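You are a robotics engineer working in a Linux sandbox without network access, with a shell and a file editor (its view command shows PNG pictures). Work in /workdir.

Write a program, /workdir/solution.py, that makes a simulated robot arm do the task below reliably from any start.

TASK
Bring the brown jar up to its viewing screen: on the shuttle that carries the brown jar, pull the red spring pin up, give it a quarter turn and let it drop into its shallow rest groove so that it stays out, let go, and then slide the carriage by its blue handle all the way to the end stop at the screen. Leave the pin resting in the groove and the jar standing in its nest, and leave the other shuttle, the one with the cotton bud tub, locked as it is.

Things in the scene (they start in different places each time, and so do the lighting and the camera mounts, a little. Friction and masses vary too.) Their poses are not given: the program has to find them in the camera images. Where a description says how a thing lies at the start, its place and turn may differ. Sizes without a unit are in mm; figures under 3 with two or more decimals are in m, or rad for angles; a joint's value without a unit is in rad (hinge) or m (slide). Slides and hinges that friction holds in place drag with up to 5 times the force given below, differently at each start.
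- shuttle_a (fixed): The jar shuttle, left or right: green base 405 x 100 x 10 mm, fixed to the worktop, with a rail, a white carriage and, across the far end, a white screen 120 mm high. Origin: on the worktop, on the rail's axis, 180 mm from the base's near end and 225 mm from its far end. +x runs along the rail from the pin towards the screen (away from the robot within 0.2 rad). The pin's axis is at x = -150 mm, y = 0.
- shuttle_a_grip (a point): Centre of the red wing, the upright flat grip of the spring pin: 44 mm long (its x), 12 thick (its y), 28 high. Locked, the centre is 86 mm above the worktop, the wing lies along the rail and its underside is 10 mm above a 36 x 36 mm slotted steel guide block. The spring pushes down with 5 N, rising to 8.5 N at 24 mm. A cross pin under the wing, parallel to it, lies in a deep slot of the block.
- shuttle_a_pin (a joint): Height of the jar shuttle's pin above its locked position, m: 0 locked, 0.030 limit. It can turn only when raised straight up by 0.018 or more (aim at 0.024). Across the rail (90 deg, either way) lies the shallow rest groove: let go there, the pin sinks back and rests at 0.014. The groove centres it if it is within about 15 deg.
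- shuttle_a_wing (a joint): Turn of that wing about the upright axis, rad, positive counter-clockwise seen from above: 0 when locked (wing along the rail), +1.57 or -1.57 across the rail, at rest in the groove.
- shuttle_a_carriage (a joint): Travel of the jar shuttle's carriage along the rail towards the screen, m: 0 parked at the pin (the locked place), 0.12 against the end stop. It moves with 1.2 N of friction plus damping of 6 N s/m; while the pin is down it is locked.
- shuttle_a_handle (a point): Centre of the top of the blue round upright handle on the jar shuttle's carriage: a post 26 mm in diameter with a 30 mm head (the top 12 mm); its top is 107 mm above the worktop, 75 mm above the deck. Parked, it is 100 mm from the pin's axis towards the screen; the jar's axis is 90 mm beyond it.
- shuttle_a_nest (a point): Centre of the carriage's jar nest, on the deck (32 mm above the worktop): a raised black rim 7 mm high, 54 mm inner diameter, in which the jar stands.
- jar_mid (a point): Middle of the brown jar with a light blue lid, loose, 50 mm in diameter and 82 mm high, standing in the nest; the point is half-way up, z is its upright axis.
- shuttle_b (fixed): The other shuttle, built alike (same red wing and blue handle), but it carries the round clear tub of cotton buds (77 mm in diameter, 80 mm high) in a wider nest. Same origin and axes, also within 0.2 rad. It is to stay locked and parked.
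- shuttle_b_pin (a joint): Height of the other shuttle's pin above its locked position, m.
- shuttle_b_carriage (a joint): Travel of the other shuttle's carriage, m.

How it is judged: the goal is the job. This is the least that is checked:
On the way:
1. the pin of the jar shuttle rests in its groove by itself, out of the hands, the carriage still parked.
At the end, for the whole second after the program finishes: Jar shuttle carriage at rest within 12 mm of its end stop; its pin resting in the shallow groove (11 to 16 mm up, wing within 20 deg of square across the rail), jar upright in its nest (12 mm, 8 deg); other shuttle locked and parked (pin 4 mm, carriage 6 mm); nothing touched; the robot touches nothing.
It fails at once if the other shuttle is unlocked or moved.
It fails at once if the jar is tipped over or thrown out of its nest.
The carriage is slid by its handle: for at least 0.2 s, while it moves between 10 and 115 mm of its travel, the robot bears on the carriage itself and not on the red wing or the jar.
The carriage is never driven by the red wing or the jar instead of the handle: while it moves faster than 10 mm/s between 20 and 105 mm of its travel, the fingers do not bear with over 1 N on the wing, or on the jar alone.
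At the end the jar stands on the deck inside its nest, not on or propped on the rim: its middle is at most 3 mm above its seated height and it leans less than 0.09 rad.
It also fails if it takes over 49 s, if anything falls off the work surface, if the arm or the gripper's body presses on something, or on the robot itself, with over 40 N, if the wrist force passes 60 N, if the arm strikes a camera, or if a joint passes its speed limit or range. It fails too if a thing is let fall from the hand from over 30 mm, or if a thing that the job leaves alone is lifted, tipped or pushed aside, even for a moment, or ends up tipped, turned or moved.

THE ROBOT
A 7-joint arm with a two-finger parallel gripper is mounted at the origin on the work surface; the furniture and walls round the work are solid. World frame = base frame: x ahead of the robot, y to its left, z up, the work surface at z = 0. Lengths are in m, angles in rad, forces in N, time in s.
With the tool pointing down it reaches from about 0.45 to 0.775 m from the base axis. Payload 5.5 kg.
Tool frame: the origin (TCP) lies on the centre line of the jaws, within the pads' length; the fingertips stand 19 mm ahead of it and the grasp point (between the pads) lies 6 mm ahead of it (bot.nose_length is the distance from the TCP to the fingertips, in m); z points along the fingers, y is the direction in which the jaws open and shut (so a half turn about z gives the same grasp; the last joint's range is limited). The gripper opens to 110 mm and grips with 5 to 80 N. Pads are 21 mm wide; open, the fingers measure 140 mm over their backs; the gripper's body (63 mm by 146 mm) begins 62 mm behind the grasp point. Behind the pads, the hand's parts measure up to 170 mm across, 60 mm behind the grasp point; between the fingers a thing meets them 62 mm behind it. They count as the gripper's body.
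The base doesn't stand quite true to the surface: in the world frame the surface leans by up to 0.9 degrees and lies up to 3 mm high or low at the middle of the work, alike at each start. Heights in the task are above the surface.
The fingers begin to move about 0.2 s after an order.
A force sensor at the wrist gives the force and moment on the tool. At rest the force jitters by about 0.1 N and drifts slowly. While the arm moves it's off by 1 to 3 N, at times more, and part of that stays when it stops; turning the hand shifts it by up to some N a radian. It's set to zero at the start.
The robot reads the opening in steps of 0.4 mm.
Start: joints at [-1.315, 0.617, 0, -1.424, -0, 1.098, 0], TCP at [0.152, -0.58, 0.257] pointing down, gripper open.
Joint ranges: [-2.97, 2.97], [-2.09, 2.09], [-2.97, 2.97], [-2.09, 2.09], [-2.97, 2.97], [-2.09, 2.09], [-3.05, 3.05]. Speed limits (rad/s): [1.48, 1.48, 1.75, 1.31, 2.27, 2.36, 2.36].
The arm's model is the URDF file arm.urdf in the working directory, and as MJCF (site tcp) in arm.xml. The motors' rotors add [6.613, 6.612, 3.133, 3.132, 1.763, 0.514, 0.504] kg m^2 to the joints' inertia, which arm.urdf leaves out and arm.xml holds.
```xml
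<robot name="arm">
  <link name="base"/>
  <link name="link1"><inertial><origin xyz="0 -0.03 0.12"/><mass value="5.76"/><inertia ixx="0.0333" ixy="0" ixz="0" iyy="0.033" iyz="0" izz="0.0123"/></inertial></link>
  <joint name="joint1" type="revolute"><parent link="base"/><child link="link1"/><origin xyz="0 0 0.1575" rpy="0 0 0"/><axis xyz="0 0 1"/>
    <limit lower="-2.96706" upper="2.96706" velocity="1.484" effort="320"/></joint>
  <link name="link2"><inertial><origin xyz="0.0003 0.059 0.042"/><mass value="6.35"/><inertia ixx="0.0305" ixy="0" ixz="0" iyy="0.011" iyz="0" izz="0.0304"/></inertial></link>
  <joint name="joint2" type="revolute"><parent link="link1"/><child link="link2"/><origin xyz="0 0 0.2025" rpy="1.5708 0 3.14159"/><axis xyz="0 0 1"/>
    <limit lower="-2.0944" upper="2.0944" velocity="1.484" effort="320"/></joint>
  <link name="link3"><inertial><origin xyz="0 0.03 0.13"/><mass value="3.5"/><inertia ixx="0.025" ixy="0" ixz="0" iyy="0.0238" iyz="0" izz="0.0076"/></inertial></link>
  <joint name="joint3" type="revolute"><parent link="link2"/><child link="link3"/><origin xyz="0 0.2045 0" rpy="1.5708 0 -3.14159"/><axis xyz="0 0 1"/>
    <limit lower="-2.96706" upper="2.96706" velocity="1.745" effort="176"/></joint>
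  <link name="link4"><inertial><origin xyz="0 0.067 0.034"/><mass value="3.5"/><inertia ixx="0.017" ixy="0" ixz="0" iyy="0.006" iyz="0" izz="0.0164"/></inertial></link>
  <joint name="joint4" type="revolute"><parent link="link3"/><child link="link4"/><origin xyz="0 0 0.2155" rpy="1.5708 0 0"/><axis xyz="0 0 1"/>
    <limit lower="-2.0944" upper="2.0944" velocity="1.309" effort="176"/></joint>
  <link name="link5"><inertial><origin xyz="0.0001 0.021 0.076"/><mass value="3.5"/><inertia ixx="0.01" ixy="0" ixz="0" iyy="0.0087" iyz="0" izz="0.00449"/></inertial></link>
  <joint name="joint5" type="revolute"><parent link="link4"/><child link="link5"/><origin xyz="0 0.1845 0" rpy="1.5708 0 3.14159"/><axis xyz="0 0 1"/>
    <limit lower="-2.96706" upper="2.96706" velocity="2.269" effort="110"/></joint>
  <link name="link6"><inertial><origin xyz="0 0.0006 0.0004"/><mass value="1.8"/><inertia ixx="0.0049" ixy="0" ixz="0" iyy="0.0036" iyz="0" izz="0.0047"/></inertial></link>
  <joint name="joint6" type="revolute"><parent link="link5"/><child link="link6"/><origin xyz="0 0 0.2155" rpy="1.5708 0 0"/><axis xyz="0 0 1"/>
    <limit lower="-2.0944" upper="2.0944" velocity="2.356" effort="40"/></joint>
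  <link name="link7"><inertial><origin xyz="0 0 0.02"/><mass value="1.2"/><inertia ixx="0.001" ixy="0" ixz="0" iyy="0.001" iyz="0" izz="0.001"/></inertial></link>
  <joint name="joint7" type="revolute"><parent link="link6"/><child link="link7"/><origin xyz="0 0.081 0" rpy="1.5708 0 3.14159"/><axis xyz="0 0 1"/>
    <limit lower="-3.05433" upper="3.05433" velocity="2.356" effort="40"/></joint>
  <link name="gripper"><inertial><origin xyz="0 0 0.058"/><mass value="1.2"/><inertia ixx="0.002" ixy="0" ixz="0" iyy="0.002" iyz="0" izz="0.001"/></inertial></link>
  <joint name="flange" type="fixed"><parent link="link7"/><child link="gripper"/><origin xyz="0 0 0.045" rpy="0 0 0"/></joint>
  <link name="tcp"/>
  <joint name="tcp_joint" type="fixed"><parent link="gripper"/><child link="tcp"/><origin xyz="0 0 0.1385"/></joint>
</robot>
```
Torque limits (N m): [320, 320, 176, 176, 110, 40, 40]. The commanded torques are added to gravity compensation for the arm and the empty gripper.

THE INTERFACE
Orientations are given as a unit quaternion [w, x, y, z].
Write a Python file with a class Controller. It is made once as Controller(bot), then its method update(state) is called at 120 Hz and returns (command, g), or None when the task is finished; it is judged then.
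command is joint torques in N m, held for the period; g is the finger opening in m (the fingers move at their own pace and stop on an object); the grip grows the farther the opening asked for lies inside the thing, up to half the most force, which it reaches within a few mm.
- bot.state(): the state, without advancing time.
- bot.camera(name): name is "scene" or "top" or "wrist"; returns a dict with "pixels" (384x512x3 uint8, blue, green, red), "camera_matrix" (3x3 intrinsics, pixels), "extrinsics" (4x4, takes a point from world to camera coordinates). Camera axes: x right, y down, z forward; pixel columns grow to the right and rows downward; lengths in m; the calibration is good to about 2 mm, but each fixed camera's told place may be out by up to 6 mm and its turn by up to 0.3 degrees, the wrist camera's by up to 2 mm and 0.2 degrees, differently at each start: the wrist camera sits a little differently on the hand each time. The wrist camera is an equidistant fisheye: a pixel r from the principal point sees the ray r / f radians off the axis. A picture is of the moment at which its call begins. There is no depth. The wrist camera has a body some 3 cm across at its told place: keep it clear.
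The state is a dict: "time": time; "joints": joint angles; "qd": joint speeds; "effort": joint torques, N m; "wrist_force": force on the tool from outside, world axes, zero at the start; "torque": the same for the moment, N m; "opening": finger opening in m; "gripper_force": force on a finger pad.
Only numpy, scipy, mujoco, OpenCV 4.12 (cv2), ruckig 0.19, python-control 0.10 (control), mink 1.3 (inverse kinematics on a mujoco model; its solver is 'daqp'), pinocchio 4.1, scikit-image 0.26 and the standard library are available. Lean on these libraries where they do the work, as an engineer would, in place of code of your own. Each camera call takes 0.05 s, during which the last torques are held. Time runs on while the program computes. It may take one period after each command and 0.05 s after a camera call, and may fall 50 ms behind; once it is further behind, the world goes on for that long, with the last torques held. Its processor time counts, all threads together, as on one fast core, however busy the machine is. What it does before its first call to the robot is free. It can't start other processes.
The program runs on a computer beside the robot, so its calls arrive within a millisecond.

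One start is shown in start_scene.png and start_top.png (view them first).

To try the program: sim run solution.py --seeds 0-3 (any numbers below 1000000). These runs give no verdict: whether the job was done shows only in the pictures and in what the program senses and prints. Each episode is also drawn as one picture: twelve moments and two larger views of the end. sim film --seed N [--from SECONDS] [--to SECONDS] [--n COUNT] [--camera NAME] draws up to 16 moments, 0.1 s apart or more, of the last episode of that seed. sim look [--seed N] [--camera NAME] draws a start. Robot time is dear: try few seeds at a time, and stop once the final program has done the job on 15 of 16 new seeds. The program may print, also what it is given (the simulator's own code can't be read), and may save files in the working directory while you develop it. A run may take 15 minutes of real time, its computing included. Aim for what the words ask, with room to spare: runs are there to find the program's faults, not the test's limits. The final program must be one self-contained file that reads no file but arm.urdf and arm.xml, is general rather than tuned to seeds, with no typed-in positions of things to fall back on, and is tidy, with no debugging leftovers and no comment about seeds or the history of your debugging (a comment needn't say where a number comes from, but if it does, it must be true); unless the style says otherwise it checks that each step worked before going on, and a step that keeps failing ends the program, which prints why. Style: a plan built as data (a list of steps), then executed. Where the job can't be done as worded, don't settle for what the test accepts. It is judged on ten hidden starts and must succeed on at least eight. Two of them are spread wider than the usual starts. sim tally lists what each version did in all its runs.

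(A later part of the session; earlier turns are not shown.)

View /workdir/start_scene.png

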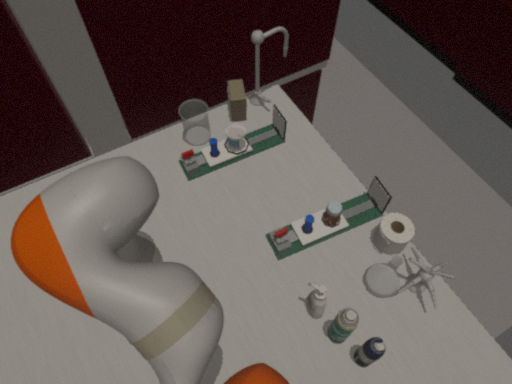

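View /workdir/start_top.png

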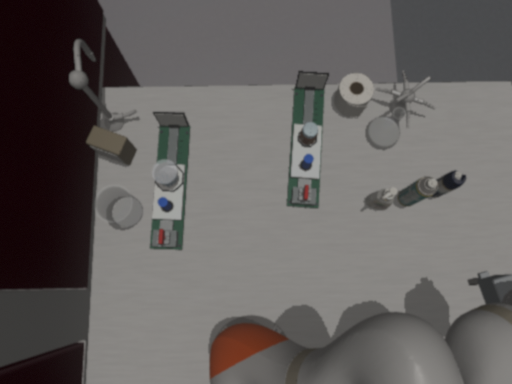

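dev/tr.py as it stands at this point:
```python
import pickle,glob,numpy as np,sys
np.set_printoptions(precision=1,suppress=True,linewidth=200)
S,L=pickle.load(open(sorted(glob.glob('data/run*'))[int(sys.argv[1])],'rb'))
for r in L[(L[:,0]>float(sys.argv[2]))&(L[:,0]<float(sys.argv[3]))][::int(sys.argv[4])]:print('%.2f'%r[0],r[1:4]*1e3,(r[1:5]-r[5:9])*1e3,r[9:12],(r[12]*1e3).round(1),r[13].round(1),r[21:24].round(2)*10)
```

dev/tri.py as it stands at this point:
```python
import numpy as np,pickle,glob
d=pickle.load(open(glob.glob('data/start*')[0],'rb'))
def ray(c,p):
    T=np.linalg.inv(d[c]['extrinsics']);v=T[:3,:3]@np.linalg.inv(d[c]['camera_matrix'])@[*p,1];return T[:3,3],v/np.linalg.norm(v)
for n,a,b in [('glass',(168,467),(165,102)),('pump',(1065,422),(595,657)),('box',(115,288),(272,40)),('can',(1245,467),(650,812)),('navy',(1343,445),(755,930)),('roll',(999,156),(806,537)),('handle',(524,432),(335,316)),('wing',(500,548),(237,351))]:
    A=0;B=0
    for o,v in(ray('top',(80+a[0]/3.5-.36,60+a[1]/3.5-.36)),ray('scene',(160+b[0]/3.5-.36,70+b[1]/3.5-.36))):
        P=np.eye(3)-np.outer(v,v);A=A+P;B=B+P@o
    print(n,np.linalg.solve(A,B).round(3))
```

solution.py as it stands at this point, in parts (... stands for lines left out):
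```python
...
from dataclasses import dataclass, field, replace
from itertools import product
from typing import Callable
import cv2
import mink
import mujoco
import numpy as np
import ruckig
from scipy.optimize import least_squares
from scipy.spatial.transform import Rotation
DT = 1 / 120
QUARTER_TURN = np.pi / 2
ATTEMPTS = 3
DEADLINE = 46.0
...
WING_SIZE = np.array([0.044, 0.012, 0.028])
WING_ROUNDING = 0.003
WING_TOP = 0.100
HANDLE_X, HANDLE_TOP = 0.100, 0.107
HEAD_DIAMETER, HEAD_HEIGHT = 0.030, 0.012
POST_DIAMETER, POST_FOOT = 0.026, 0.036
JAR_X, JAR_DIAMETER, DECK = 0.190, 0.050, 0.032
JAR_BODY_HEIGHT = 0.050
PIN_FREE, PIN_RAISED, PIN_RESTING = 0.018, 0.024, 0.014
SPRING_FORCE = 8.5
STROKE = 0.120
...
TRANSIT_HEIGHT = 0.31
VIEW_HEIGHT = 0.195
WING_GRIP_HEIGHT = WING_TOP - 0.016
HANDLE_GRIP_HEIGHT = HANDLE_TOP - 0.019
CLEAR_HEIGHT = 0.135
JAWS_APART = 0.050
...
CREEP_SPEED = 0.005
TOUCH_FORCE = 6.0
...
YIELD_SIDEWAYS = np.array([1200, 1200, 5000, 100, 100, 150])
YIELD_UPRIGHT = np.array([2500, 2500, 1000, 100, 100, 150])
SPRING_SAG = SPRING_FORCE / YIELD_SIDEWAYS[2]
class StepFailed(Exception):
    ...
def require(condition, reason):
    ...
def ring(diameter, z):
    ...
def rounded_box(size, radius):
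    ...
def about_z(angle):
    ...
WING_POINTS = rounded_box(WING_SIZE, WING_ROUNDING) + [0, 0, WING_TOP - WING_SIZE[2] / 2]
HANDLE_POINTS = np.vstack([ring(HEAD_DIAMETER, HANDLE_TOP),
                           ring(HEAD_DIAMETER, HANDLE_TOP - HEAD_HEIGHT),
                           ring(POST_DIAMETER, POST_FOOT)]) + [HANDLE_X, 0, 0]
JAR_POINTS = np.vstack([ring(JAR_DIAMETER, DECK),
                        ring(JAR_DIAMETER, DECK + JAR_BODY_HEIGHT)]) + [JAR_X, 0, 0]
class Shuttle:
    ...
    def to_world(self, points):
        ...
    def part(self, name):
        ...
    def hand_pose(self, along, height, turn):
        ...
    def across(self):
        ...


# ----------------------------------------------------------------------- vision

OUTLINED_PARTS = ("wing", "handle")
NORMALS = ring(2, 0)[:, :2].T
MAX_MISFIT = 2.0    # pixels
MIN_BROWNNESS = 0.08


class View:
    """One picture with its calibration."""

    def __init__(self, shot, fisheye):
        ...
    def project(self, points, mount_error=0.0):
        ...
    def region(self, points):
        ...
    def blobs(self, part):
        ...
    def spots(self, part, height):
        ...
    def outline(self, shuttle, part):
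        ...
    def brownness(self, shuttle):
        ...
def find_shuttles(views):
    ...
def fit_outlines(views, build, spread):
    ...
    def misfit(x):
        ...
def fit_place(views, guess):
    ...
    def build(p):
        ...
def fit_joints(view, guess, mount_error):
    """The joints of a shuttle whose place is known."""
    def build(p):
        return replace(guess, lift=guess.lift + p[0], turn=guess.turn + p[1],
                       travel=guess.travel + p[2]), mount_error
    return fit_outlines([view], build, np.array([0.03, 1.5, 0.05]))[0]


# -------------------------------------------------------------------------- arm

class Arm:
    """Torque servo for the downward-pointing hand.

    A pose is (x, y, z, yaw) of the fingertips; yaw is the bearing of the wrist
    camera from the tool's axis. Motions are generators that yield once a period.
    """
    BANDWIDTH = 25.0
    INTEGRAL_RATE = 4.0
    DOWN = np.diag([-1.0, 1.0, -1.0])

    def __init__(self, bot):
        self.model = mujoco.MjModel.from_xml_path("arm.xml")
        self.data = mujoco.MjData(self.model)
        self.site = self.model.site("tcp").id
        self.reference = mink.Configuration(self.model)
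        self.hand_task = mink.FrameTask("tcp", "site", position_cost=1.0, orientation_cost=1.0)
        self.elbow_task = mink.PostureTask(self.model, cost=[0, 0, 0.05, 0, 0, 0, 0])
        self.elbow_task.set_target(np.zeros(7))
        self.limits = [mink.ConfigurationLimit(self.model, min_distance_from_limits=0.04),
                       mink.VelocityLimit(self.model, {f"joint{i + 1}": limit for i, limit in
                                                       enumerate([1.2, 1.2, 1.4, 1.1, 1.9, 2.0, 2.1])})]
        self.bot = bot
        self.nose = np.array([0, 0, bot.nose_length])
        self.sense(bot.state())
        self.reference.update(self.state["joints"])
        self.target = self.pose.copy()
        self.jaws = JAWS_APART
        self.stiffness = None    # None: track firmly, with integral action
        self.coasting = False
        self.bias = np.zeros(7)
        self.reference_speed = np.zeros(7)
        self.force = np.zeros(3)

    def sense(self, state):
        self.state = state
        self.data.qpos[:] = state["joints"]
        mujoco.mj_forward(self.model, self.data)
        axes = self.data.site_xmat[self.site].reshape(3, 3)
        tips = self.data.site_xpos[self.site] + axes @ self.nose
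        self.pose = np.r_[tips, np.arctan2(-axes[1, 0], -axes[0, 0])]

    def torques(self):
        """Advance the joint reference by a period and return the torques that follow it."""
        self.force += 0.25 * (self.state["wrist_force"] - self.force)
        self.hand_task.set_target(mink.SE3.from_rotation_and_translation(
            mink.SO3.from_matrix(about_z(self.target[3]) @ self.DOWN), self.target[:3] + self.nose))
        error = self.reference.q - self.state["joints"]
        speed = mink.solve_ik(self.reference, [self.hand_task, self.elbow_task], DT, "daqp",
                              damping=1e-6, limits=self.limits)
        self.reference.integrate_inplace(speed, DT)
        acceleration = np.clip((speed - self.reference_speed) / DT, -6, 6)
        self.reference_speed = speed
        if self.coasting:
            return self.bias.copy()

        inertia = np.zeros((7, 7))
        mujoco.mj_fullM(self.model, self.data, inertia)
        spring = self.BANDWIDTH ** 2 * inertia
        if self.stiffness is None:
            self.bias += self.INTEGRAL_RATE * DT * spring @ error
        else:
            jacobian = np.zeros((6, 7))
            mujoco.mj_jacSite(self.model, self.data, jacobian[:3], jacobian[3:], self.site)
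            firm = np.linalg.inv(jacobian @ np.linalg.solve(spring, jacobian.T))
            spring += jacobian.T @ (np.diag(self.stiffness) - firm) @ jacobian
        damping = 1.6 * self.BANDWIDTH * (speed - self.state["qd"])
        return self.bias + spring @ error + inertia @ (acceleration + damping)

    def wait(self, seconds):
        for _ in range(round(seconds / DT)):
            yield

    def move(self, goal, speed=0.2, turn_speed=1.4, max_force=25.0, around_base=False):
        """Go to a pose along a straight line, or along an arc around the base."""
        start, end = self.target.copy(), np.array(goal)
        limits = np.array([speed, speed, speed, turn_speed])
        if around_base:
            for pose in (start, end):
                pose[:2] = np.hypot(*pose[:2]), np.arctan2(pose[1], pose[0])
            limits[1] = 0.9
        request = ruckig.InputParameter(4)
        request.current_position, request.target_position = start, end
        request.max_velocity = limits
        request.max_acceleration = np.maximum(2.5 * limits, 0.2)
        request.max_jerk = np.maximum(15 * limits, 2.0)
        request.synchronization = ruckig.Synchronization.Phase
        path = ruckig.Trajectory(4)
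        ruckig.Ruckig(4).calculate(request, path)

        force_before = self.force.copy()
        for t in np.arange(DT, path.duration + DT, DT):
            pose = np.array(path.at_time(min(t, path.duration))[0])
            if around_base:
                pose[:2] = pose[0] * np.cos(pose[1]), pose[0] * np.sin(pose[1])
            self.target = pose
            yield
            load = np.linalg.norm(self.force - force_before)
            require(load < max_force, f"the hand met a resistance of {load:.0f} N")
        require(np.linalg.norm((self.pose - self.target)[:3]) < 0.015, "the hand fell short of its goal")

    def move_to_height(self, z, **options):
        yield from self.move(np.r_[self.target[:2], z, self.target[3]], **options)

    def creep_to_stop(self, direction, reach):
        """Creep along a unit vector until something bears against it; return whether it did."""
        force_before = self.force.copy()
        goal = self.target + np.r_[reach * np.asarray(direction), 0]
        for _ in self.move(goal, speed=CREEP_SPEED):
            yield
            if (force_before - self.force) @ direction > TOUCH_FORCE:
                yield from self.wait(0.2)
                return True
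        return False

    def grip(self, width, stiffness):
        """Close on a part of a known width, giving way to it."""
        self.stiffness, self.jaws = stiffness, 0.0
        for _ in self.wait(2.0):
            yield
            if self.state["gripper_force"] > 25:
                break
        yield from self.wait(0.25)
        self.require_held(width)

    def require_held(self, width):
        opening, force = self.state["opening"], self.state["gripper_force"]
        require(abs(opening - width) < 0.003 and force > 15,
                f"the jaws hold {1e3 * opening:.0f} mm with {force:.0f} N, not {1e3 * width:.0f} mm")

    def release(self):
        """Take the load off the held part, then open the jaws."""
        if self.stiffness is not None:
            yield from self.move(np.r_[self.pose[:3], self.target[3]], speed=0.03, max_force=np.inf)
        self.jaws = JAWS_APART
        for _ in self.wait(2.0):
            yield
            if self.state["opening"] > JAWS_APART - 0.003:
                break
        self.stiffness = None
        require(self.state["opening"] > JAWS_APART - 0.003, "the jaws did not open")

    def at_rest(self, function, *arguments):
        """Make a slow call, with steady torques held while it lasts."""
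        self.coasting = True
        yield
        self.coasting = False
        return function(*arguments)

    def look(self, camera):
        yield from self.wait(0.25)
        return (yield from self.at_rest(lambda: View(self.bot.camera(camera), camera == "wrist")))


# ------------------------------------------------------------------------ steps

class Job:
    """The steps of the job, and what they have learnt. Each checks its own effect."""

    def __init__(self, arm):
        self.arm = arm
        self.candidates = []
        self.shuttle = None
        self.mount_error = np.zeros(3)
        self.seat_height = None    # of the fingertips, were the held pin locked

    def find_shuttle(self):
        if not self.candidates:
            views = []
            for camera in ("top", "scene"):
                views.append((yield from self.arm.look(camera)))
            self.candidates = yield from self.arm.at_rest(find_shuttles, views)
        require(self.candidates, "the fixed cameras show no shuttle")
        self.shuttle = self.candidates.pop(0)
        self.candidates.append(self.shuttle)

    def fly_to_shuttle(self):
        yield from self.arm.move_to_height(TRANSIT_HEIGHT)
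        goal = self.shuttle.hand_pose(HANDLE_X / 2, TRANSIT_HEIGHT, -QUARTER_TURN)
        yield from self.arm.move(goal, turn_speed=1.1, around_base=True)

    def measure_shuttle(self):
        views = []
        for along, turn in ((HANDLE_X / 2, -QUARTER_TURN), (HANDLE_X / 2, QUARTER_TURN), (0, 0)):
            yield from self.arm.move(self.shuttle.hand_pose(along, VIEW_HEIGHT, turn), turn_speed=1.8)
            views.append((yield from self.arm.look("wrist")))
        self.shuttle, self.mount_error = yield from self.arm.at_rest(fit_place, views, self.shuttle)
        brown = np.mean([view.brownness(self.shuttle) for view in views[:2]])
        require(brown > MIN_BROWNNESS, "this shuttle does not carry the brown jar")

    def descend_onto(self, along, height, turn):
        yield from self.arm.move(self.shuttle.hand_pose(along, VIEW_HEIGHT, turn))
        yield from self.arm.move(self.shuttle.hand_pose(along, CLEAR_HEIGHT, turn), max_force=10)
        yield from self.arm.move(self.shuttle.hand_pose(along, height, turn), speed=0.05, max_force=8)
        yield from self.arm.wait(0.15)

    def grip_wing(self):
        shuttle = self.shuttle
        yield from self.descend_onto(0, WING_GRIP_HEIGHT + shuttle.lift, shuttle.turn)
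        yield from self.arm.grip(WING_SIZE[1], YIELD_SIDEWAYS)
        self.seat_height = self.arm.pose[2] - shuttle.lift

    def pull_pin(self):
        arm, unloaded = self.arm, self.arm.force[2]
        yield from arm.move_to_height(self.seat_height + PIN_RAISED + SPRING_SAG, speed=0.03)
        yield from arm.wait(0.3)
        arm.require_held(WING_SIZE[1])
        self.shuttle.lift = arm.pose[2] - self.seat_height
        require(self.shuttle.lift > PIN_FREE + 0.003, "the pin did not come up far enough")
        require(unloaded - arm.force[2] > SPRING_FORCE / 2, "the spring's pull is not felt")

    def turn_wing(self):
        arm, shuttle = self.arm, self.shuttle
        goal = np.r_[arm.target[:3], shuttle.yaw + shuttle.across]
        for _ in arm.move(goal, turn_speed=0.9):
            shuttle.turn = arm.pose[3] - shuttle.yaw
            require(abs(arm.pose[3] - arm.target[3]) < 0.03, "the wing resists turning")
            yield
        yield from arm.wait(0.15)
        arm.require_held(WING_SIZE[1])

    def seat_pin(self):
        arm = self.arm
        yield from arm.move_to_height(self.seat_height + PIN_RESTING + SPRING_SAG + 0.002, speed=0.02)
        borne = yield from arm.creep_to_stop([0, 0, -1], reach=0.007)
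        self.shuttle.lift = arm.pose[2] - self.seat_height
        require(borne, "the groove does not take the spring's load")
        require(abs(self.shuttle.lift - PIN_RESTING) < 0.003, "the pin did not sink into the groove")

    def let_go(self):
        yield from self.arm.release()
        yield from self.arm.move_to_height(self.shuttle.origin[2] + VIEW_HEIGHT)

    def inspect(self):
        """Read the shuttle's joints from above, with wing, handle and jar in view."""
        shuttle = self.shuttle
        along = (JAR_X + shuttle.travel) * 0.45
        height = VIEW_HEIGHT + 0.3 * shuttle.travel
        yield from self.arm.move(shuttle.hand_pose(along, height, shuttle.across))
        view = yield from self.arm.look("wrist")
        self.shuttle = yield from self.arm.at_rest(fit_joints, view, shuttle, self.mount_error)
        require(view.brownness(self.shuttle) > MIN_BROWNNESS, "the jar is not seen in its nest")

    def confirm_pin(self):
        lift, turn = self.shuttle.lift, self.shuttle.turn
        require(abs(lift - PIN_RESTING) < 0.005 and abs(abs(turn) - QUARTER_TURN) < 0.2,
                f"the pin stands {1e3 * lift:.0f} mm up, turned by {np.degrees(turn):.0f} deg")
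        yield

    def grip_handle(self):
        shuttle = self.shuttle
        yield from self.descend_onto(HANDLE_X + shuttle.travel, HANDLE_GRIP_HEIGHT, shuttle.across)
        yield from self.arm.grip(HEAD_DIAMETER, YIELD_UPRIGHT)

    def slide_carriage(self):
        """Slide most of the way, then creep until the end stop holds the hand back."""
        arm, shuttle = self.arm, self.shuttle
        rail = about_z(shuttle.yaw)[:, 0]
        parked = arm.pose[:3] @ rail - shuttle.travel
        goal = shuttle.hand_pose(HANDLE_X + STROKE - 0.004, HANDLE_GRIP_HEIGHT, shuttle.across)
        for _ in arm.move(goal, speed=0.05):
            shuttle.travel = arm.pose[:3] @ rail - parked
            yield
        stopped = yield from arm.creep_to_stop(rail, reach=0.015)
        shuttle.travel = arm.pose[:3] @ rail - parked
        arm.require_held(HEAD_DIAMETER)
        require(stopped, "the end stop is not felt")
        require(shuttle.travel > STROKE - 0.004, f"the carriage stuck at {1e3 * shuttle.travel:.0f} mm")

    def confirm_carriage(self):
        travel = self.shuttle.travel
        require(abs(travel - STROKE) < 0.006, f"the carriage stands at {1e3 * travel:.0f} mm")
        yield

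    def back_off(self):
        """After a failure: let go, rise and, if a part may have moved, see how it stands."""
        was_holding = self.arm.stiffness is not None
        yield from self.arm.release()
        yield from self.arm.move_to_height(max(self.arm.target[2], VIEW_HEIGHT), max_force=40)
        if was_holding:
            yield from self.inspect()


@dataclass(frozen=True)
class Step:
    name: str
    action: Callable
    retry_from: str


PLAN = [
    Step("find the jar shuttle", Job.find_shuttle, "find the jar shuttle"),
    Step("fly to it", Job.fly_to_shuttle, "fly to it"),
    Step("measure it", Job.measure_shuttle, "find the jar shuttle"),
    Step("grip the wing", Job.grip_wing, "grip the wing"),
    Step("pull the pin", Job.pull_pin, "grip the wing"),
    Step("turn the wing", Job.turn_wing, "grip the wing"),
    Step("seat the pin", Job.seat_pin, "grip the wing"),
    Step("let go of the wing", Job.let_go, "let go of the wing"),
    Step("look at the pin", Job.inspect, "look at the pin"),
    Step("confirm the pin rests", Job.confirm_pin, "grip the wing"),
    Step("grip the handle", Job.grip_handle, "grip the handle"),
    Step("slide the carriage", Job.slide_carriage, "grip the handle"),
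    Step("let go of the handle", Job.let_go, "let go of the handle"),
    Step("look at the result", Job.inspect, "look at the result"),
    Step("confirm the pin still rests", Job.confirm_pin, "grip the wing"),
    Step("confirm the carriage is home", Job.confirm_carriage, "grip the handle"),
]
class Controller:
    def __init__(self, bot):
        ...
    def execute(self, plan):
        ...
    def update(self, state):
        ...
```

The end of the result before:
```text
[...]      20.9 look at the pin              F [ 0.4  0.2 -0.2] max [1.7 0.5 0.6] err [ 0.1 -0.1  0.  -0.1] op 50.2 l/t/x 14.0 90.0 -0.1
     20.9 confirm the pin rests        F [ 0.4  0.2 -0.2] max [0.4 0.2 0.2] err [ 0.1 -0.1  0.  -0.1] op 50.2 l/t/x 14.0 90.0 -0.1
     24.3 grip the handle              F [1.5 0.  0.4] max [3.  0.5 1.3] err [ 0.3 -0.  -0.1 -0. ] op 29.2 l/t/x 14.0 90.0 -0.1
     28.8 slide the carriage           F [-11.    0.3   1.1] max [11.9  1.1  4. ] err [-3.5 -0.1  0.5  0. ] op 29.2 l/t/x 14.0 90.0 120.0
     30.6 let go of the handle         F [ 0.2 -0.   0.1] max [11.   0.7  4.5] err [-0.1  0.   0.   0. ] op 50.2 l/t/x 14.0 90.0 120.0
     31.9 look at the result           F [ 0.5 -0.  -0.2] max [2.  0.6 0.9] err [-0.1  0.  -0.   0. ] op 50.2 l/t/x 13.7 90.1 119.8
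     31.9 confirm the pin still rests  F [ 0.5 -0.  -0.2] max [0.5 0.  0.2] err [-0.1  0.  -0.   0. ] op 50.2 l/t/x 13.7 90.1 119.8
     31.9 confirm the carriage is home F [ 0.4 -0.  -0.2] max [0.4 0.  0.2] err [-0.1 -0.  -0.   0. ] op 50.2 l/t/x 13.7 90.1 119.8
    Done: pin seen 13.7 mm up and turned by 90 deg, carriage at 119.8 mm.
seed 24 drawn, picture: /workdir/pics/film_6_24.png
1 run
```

```bash
cd /workdir; python3 dev/tr.py -2 18.2 19.4 3; python3 dev/tr.py -2 25 30.2 10
```

View /workdir/pics/film_5_2.png

```text
18.21 [357.  264.8  95.1] [ 0.3 -0.  -1.7  0.2] [ 0.3 -0.3 -7.6] 11.9 40.0 [-4.4  1.4  0.1]
18.23 [357.  264.8  95. ] [ 0.3 -0.  -1.7  0.2] [ 0.3 -0.3 -7.6] 11.9 40.0 [-4.4  1.7 -0. ]
18.26 [357.  264.8  94.9] [ 0.3 -0.1 -1.7  0.2] [ 0.2 -0.1 -7.3] 11.9 40.0 [-4.2  1.9  0.1]
18.28 [357.  264.7  94.7] [ 0.3 -0.1 -1.7  0.2] [ 0.1  0.  -7.4] 11.9 40.0 [-3.6  2.1  0. ]
18.31 [357.  264.7  94.6] [ 0.3 -0.1 -1.7  0.2] [ 0.2  0.2 -7.4] 11.9 40.0 [-3.4  1.8 -0. ]
18.33 [357.  264.7  94.5] [ 0.3 -0.1 -1.7  0.1] [ 0.2  0.2 -7.4] 11.9 40.0 [-3.5  1.9 -0. ]
18.36 [357.  264.7  94.4] [ 0.3 -0.1 -1.7  0.1] [ 0.2  0.2 -7.4] 11.9 40.0 [-3.4  2.3  0.1]
18.38 [357.  264.7  94.2] [ 0.3 -0.1 -1.7  0.1] [ 0.1  0.2 -7.3] 11.9 40.0 [-3.3  2.2  0.2]
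18.41 [357.  264.7  94.1] [ 0.3 -0.1 -1.7  0.1] [ 0.   0.3 -7.3] 11.9 40.0 [-3.3  1.8  0.1]
18.43 [357.  264.7  94. ] [ 0.3 -0.1 -1.7  0.1] [-0.   0.3 -6.9] 11.9 40.0 [-2.9  2.   0.1]
18.46 [357.  264.8  94. ] [ 0.3 -0.  -1.6  0.1] [-0.2 -0.  -2.2] 11.9 40.0 [-6.3  2.9  0.1]
18.48 [357.1 264.9  94. ] [ 0.3  0.1 -1.6  0.2] [-0.5 -0.1 -0.5] 11.9 40.0 [-6.   3.3  0.1]
18.51 [357.  264.8  94. ] [ 0.3 -0.  -1.5  0.2] [-0.2 -0.4 -4.1] 11.9 40.0 [-5.   1.2  0. ]
18.53 [357.  264.8  94.1] [ 0.3 -0.1 -1.5  0.2] [ 0.1 -0.  -6.1] 11.9 40.0 [-3.1  0.5 -0. ]
18.56 [357.  264.7  94.1] [ 0.3 -0.1 -1.5  0.2] [ 0.1  0.1 -7. ] 11.9 40.0 [-2.9  2.1  0.1]
18.58 [357.  264.8  94.1] [ 0.3 -0.  -1.5  0.2] [-0.1  0.2 -7.2] 11.9 40.0 [-3.8  2.7  0.1]
18.61 [357.  264.8  94. ] [ 0.3 -0.1 -1.5  0.2] [-0.   0.2 -7.4] 11.9 40.0 [-3.5  1.5  0.1]
18.63 [357.  264.8  94. ] [ 0.3 -0.1 -1.5  0.2] [ 0.1  0.2 -7. ] 11.9 40.0 [-3.1  1.8 -0. ]
18.66 [357.  264.8  94. ] [ 0.3 -0.1 -1.5  0.2] [-0.1  0.3 -6.4] 11.9 40.0 [-3.3  2.4  0.1]
18.68 [357.  264.8  94. ] [ 0.3 -0.1 -1.5  0.1] [-0.2  0.2 -6. ] 11.9 40.0 [-3.5  3.   0.1]
18.71 [357.  264.8  94. ] [ 0.3 -0.1 -1.5  0.1] [-0.3  0.2 -5.8] 11.9 40.0 [-3.1  2.6  0.1]
18.73 [357.  264.8  94. ] [ 0.3 -0.  -1.5  0.2] [-0.4  0.1 -4.4] 11.9 40.0 [-4.4  3.3  0.1]
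18.76 [357.1 264.8  93.9] [ 0.3  0.  -1.3  0.2] [-0.9 -0.   0. ] 11.9 40.0 [-5.   5.9 -0. ]
18.78 [357.2 264.9  93.9] [ 0.4  0.1 -1.2  0.2] [-0.6  0.1  6.2] 11.9 40.0 [-5.8  4.1  0.3]
18.81 [357.2 264.9  93.9] [ 0.4  0.1 -0.9  0.2] [-2.1 -0.6 10.7] 11.9 40.0 [-7.  11.8  0. ]
18.83 [357.2 264.9  93.9] [ 0.3  0.1 -0.7  0.3] [-2.7 -0.5 13.9] 11.9 40.0 [-5.6  8.7  0.1]
18.86 [357.2 264.9  93.9] [ 0.2  0.1 -0.4  0.3] [-2.3 -0.8 13.3] 11.9 40.0 [-7.2  6.5  0.2]
18.88 [357.2 264.9  93.9] [ 0.2  0.1 -0.2  0.2] [-2.  -0.9 11.8] 11.9 40.0 [-6.1  6.6  0.2]
18.91 [357.2 264.9  93.9] [ 0.2  0.1 -0.1  0.3] [-1.6 -0.8  8.2] 11.9 40.0 [-5.8  4.2  0.3]
18.93 [357.1 264.9  94. ] [ 0.1  0.1 -0.   0.3] [-1.4 -0.4  4. ] 11.9 40.0 [-4.   4.5  0. ]
18.96 [357.1 264.8  94. ] [ 0.1  0.1 -0.   0.2] [-0.8  0.1  1.9] 11.9 40.0 [-3.1  1.7  0. ]
18.98 [357.1 264.9  94. ] [ 0.1  0.1 -0.   0.2] [-0.8  0.1  0.5] 11.9 40.0 [-4.7  3.5 -0. ]
19.01 [357.1 264.9  93.9] [ 0.1  0.1 -0.1  0.2] [-0.9  0.3  1.4] 11.9 40.0 [-3.4  3.7  0. ]
19.03 [357.1 264.9  93.9] [ 0.1  0.1 -0.1  0.2] [-0.9  0.   2. ] 11.9 40.0 [-4.8  2.9  0.1]
19.06 [357.1 264.9  93.9] [ 0.1  0.1 -0.1  0.2] [-0.8 -0.1  1.8] 11.9 40.0 [-4.4  3.3 -0. ]
19.08 [357.1 264.9  93.9] [ 0.1  0.1 -0.1  0.2] [-0.9 -0.   2.2] 11.9 40.0 [-4.3  3.2  0. ]
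19.11 [357.1 264.9  93.9] [ 0.1  0.1 -0.1  0.2] [-0.8 -0.1  2.1] 11.9 40.0 [-4.4  3.3 -0. ]
19.13 [357.1 264.8  94. ] [ 0.1  0.1 -0.   0.1] [-0.7 -0.1  1.3] 11.9 40.0 [-3.8  3.2  0.1]
19.16 [357.1 264.9  94. ] [ 0.1  0.1 -0.   0.2] [-0.7  0.1  0.8] 11.9 40.0 [-3.8  2.4  0.1]
19.18 [357.2 264.9  94. ] [ 0.2  0.1 -0.   0.1] [-0.3  0.2  0.5] 13.4 0.0 [-0.1 -0.3 -0.1]
19.21 [357.3 265.   94. ] [ 0.3  0.2 -0.   0.1] [-0.2  0.1  0.3] 18.8 0.0 [-0.1 -0.4 -0.1]
19.23 [357.4 265.1  94. ] [ 0.4  0.3 -0.  -0. ] [-0.1  0.1  0.3] 26.0 0.0 [ 0.1 -0.2 -0. ]
19.26 [357.5 265.1  94. ] [ 0.5  0.4 -0.  -0. ] [-0.1 -0.   0.2] 34.7 0.0 [ 0.2 -0.1 -0.1]
19.28 [357.6 265.2  94. ] [ 0.6  0.4 -0.  -0.1] [-0.1 -0.   0.2] 40.8 0.0 [-0.  -0.2  0. ]
19.31 [357.7 265.2  94. ] [ 0.6  0.4 -0.  -0.1] [-0.   0.   0.3] 44.8 0.0 [ 0.  -0.  -0.1]
19.33 [357.7 265.2  93.9] [ 0.7  0.5 -0.1 -0.1] [-0.1  0.1  0.2] 46.9 0.0 [ 0.2  0.  -0. ]
19.36 [357.7 265.2  93.9] [ 0.7  0.4 -0.1 -0. ] [0.9 0.6 0. ] 48.0 0.0 [ 1.2 -1.2 -0. ]
19.38 [357.5 265.1  94. ] [ 0.5  0.3 -0.1 -0. ] [ 0.6  0.4 -0.2] 48.7 0.0 [ 0.4 -0.4  0.1]
25.01 [455.8 248.4  83.5] [ 0.1 -0.  -0.2 -0. ] [ 0.4 -0.5  0.8] 29.2 40.0 [ 0.1  0.4 -0. ]
25.09 [455.8 248.4  83.5] [ 0.1 -0.  -0.2  0. ] [ 0.2 -0.5  0.6] 29.2 40.0 [-0.6 -0.4 -0. ]
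25.18 [455.8 248.4  83.5] [ 0.1 -0.  -0.2  0.1] [ 0.3 -0.5  0.8] 29.2 40.0 [-0.3 -0.6 -0. ]
25.26 [455.9 248.4  83.5] [-0.3  0.  -0.2  0.2] [-2.3  0.3  1.9] 29.2 40.0 [ 1.1  4.6 -0.2]
25.34 [457.3 248.2  83.5] [-0.8  0.1 -0.2  0.2] [-3.3 -0.2  1.6] 29.2 40.0 [ 0.4  4.9 -0.2]
25.43 [460.3 247.7  83.5] [-1.   0.2 -0.2  0.1] [-3.3  0.1  2. ] 29.2 40.0 [ 0.4  4.2 -0.1]
25.51 [464.3 247.   83.5] [-1.1  0.2 -0.2  0. ] [-3.3 -0.1  0.8] 29.2 40.0 [ 0.3  3.9 -0.1]
25.59 [468.3 246.4  83.4] [-1.1  0.2 -0.2  0.1] [-3.  -0.3  2. ] 29.2 40.0 [-0.2  4.3 -0.2]
25.68 [472.5 245.7  83.4] [-1.2  0.2 -0.2  0.1] [-2.9 -0.4  0.9] 29.2 40.0 [-1.   4.4 -0.2]
25.76 [476.6 245.   83.4] [-1.2  0.2 -0.2  0.1] [-2.8 -0.7  1.5] 29.2 40.0 [-0.6  4.2 -0.1]
25.84 [480.7 244.3  83.3] [-1.3  0.2 -0.2  0.1] [-2.9 -0.6  0.9] 29.2 40.0 [-1.1  4.1 -0.1]
25.93 [484.9 243.6  83.3] [-1.3  0.2 -0.2  0. ] [-2.5 -0.4  0.4] 29.2 40.0 [-0.   4.1 -0. ]
26.01 [489.  243.   83.2] [-1.3  0.2 -0.2  0. ] [-2.7 -0.5  0.9] 29.2 40.0 [-1.   4.5  0. ]
26.09 [493.2 242.3  83.2] [-1.3  0.2 -0.2  0. ] [-2.9 -0.4  1.3] 29.2 40.0 [-0.6  4.5 -0.1]
26.18 [497.4 241.6  83.2] [-1.3  0.2 -0.2  0.1] [-3.1 -0.4  1.1] 29.2 40.0 [ 0.5  5.  -0.1]
26.26 [501.6 240.9  83.1] [-1.2  0.2 -0.2  0. ] [-3.1 -0.1  0.7] 29.2 40.0 [ 0.2  4.4 -0.1]
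26.34 [505.7 240.2  83.1] [-1.3  0.2 -0.2 -0.1] [-3.1 -0.3  0.6] 29.2 40.0 [ 0.2  4.4 -0. ]
26.43 [509.8 239.5  83.1] [-1.3  0.2 -0.2  0. ] [-2.9 -0.2  0.7] 29.2 40.0 [-0.2  5.  -0.2]
26.51 [514.  238.8  83. ] [-1.3  0.2 -0.2  0. ] [-2.8 -0.1  0.1] 29.2 40.0 [ 0.4  4.2 -0.1]
26.59 [518.2 238.1  83. ] [-1.3  0.3 -0.2 -0.1] [-2.8 -0.5 -0.3] 29.2 40.0 [-0.   4.4 -0.1]
26.68 [522.3 237.5  82.9] [-1.3  0.3 -0.2 -0. ] [-2.8 -0.3  0.7] 29.2 40.0 [-0.3  5.1  0. ]
26.76 [526.5 236.8  82.9] [-1.4  0.3 -0.2  0.1] [-2.9 -0.3  0. ] 29.2 40.0 [ 0.2  5.2 -0.2]
26.84 [530.6 236.1  82.9] [-1.4  0.3 -0.2  0. ] [-2.9 -0.3  1. ] 29.2 40.0 [ 0.4  4.5 -0. ]
26.93 [534.8 235.4  82.8] [-1.4  0.3 -0.2 -0. ] [-3.  0. -0.] 29.2 40.0 [ 1.   4.8 -0. ]
27.01 [539.  234.7  82.8] [-1.4  0.3 -0.2 -0.1] [-3.1 -0.1  0.1] 29.2 40.0 [ 0.3  4.7 -0.1]
27.09 [543.1 234.   82.8] [-1.4  0.3 -0.2 -0.1] [-2.8  0.6 -0.4] 29.2 40.0 [1.7 4.2 0.1]
27.18 [547.3 233.3  82.7] [-1.4  0.3 -0.2 -0.1] [-2.7  0.2 -0.2] 29.2 40.0 [ 0.1  4.9 -0. ]
27.26 [551.4 232.7  82.7] [-1.4  0.3 -0.2 -0.1] [-2.7 -0.3  0.4] 29.2 40.0 [ 0.   4.7 -0.1]
27.34 [555.6 232.   82.6] [-1.4  0.3 -0.2 -0.1] [-2.8  0.1 -0.3] 29.2 40.0 [-0.3  4.6 -0. ]
27.43 [559.7 231.3  82.6] [-1.5  0.3 -0.2 -0.1] [-3.2  0.4 -0.6] 29.2 40.0 [ 1.3  4.8 -0.1]
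27.51 [563.7 230.6  82.6] [-1.4  0.3 -0.2 -0.1] [-2.5 -0.1  0.4] 29.2 40.0 [1.  4.5 0. ]
27.59 [566.8 230.1  82.5] [-1.2  0.3 -0.3 -0.1] [-2.1 -0.5  0.3] 29.2 40.0 [-0.6  4.3  0.1]
27.68 [568.4 229.9  82.5] [-1.1  0.2 -0.2 -0.2] [-1.9 -0.2 -0. ] 29.2 40.0 [-0.4  4.5 -0. ]
27.76 [568.8 229.8  82.5] [-1.   0.2 -0.2 -0.1] [-2.3  0.4  0. ] 29.2 40.0 [-0.2  5.  -0. ]
27.84 [568.9 229.8  82.5] [-1.   0.2 -0.3 -0.1] [-2.7  0.2  0.4] 29.2 40.0 [ 1.   5.3 -0.1]
27.93 [569.4 229.7  82.5] [-1.   0.2 -0.3 -0. ] [-2.4  0.4  0.4] 29.2 40.0 [ 0.2  4.5 -0.1]
28.01 [569.8 229.6  82.5] [-1.   0.2 -0.3 -0.1] [-2.3  0.6  0.3] 29.2 40.0 [1.3 4.9 0.1]
28.09 [570.2 229.6  82.5] [-1.   0.2 -0.3 -0.1] [-2.4  0.2  0.3] 29.2 40.0 [ 0.6  4.7 -0.1]
28.18 [570.6 229.5  82.5] [-1.   0.2 -0.3 -0.1] [-2.3  0.5  0.1] 29.2 40.0 [ 0.9  4.8 -0. ]
28.26 [571.  229.4  82.5] [-1.   0.2 -0.3 -0. ] [-2.3  0.4 -0. ] 29.2 40.0 [ 1.2  4.7 -0.1]
28.34 [571.5 229.4  82.5] [-1.   0.2 -0.3 -0.1] [-2.5  0.3 -0.1] 29.2 40.0 [ 0.4  4.8 -0. ]
28.43 [571.9 229.3  82.5] [-1.   0.2 -0.3 -0.1] [-2.2  0.4 -0. ] 29.2 40.0 [0.7 4.5 0.1]
28.51 [572.3 229.2  82.5] [-0.9  0.2 -0.3 -0.2] [-2.4  0.4  0.1] 29.2 40.0 [ 0.6  4.9 -0.1]
28.59 [572.8 229.2  82.5] [-0.9  0.2 -0.3 -0.1] [-2.3  0.2  0.3] 29.2 40.0 [ 0.9  4.5 -0.1]
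28.68 [573.1 229.1  82.5] [-1.   0.2 -0.3 -0. ] [-2.3  0.1  0.8] 29.2 40.0 [0.4 4.7 0.1]
28.76 [573.5 229.   82.5] [-1.   0.2 -0.3 -0. ] [-2.3 -0.3  1.1] 29.2 40.0 [ 0.   4.9 -0. ]
28.84 [574.  228.9  82.5] [-1.   0.2 -0.3 -0. ] [-2.1  0.1 -0.5] 29.2 40.0 [ 1.   4.4 -0. ]
28.93 [574.3 228.9  82.5] [-1.1  0.2 -0.3 -0. ] [-3.7  0.3  1.7] 29.2 40.0 [ 1.1  7.7 -0. ]
29.01 [574.3 228.9  82.5] [-1.5  0.3 -0.3  0. ] [-5.1  1.   1.7] 29.2 40.0 [ 2.5  9.9 -0.1]
29.09 [574.3 228.9  82.5] [-1.9  0.4 -0.3  0. ] [-6.7  0.5  1.7] 29.2 40.0 [ 0.5 11.4 -0.1]
29.18 [574.3 228.9  82.5] [-2.3  0.4 -0.3  0. ] [-8.3  0.4  2.4] 29.2 40.0 [ 0.9 14.7 -0. ]
29.26 [574.3 228.9  82.5] [-2.4  0.5 -0.3  0.1] [-7.7 -0.   1.4] 29.2 40.0 [ 0.4 13.3 -0.1]
29.34 [574.3 228.9  82.5] [-2.4  0.4 -0.3  0.1] [-7.3  0.   0.8] 29.2 40.0 [ 0.5 12.3 -0.1]
29.43 [574.3 228.9  82.5] [-2.4  0.4 -0.3  0.1] [-7.2  0.3  1.2] 29.2 40.0 [ 1.3 10.4 -0.2]
29.51 [574.2 228.9  82.5] [-1.8  0.4 -0.2  0.1] [-3.7 -1.   0.1] 29.2 40.0 [-2.1  2.4 -0.2]
29.59 [574.2 228.9  82.5] [-0.7  0.2 -0.1 -0.1] [ 0.  -1.4  0.1] 29.2 40.0 [-2.  -1.5  0. ]
29.68 [574.3 228.9  82.5] [-0.   0.  -0.  -0.1] [ 1.2 -0.7 -0.2] 29.2 40.0 [-0.  -0.7 -0. ]
29.76 [574.2 228.9  82.4] [-0.  0. -0.  0.] [ 0.8 -0.3  0.6] 29.2 40.0 [ 0.2 -0.7 -0.1]
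29.84 [574.3 228.9  82.5] [-0.  0. -0.  0.] [ 0.6 -0.1  0.3] 29.2 40.0 [ 0.6 -0.1 -0.1]
29.93 [574.3 228.9  82.5] [-0.  0. -0.  0.] [ 0.7 -0.2  0.1] 29.2 40.0 [-0.1  0.2 -0. ]
30.01 [574.1 228.9  82.4] [-0.1  0.  -0.1  0. ] [-0.2 -0.3  0.2] 43.0 0.0 [ 0.1 -0.  -0. ]
30.09 [574.1 228.9  82.4] [-0.1  0.  -0.1  0. ] [-0.4 -0.3 -0.2] 48.7 0.0 [ 0.1 -0.   0. ]
30.18 [574.3 229.   83.5] [-0.   0.1 -0.2  0.1] [-0.2 -0.1 -0.6] 49.8 0.0 [ 0.1 -0.1 -0.1]
```

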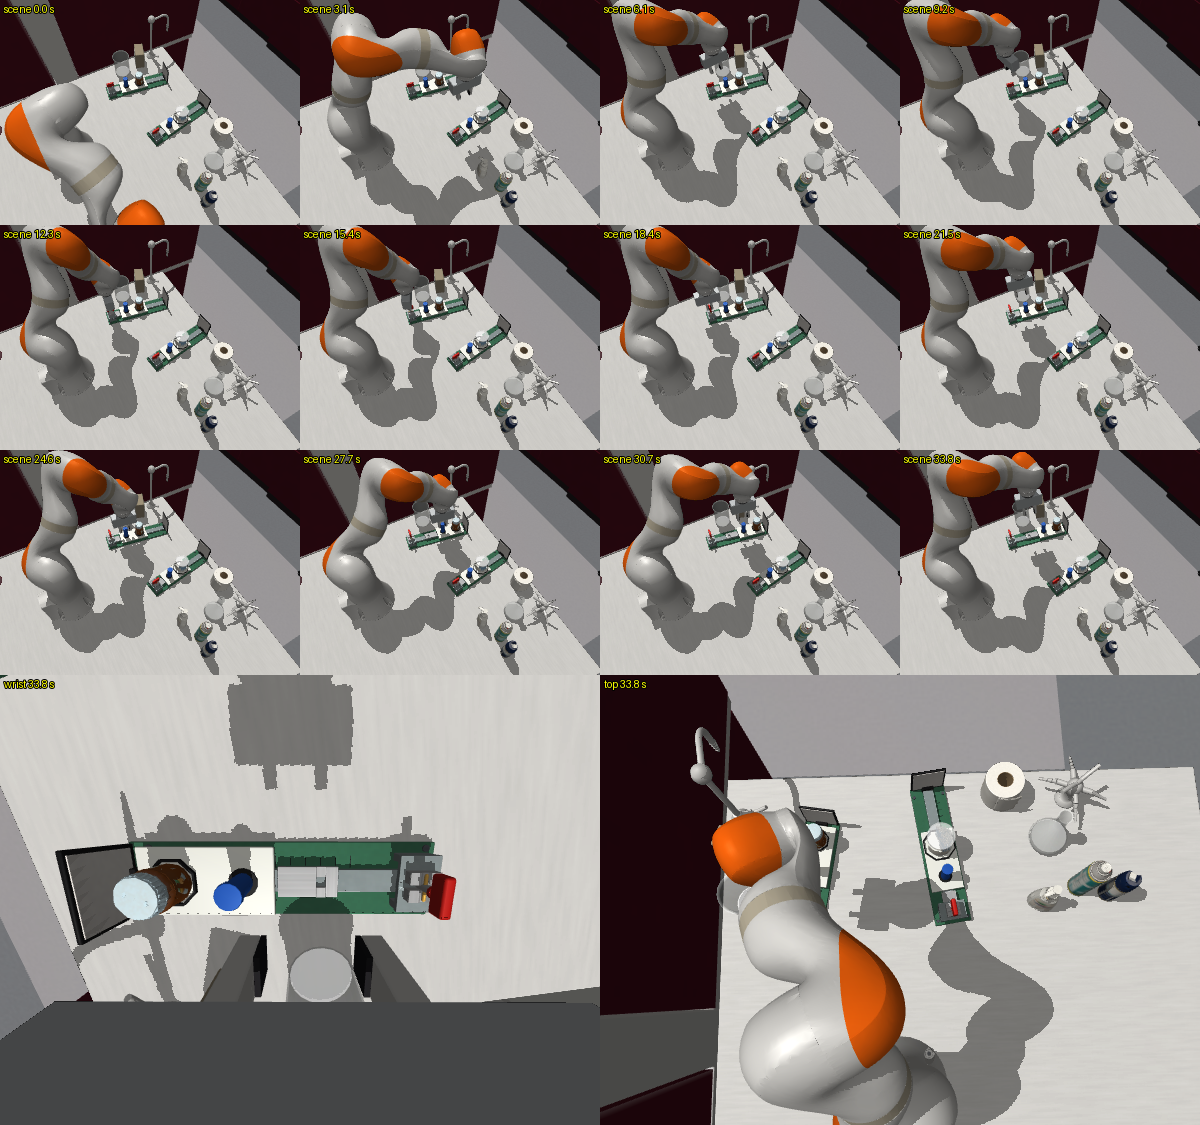

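```bash
cd /workdir; python3 - <<'E'
s=open('solution.py').read()
s=s.replace('''            yield from self.move(np.r_[self.pose[:3], self.target[3]], speed=0.03, max_force=np.inf)''','''            unloaded = np.r_[self.pose[:3], self.target[3]]
            yield from self.move(unloaded, speed=CREEP_SPEED, max_force=np.inf)''')
s=s.replace('MIN_BROWNNESS = 0.08','MIN_BROWNNESS = 0.15')
s=s.replace('Step("grip the wing", Job.grip_wing, "grip the wing")','Step("grip the wing", Job.grip_wing, "measure it")')
open('solution.py','w').write(s)
E
sed -i "s/if st.name.startswith('find')/if st.name.startswith('look'):print('    brown',round(float(View(s.shots[-1],True).brownness(sh)),2))\n                &/" dev/mk.sh; dev/mk.sh
mkdir -p looks; for s in $(seq 35 130); do p=$(sim look --seed $s --camera top | cut -d' ' -f2); mv $p looks/$s.png; done
python3 - <<'E'
import solution as S,pickle,glob,numpy as np,cv2
d=pickle.load(open(glob.glob('data/start*')[0],'rb'));R=[]
for i in range(35,131):
    im=cv2.imread('looks/%d.png'%i);v=S.View(dict(d['top'],pixels=im),False)
    C=S.find_shuttles([v])
    b=[v.brownness(c) for c in C]
    if len(C)!=2 or b[0]-b[1]<.03:print(i,len(C),b)
    c=C[0];R.append((c.origin[1],i,np.hypot(*c.origin[:2]),np.hypot(*c.to_world([.22,0,0])[:2]),c.yaw))
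R=np.array(sorted(R));print(R[:,2].min(),R[R[:,2].argmin(),1],R[:,3].max(),R[R[:,3].argmax(),1],R[:,4].min(),R[:,4].max())
ims=[]
for r in np.r_[R[:4],R[-12:]]:
    im=cv2.imread('looks/%d.png'%r[1])[60:300,60:460].copy();cv2.putText(im,str(int(r[1])),(170,230),0,.8,(0,255,255),2);ims.append(im)
cv2.imwrite('dev/m.png',np.vstack([np.hstack(ims[i:i+4]) for i in range(0,16,4)]))
E
```

View /workdir/dev/m.png

```text
0.41203649464779585 110.0 0.7561184335420034 91.0 -0.32073515455272017 0.3083135487534443
```

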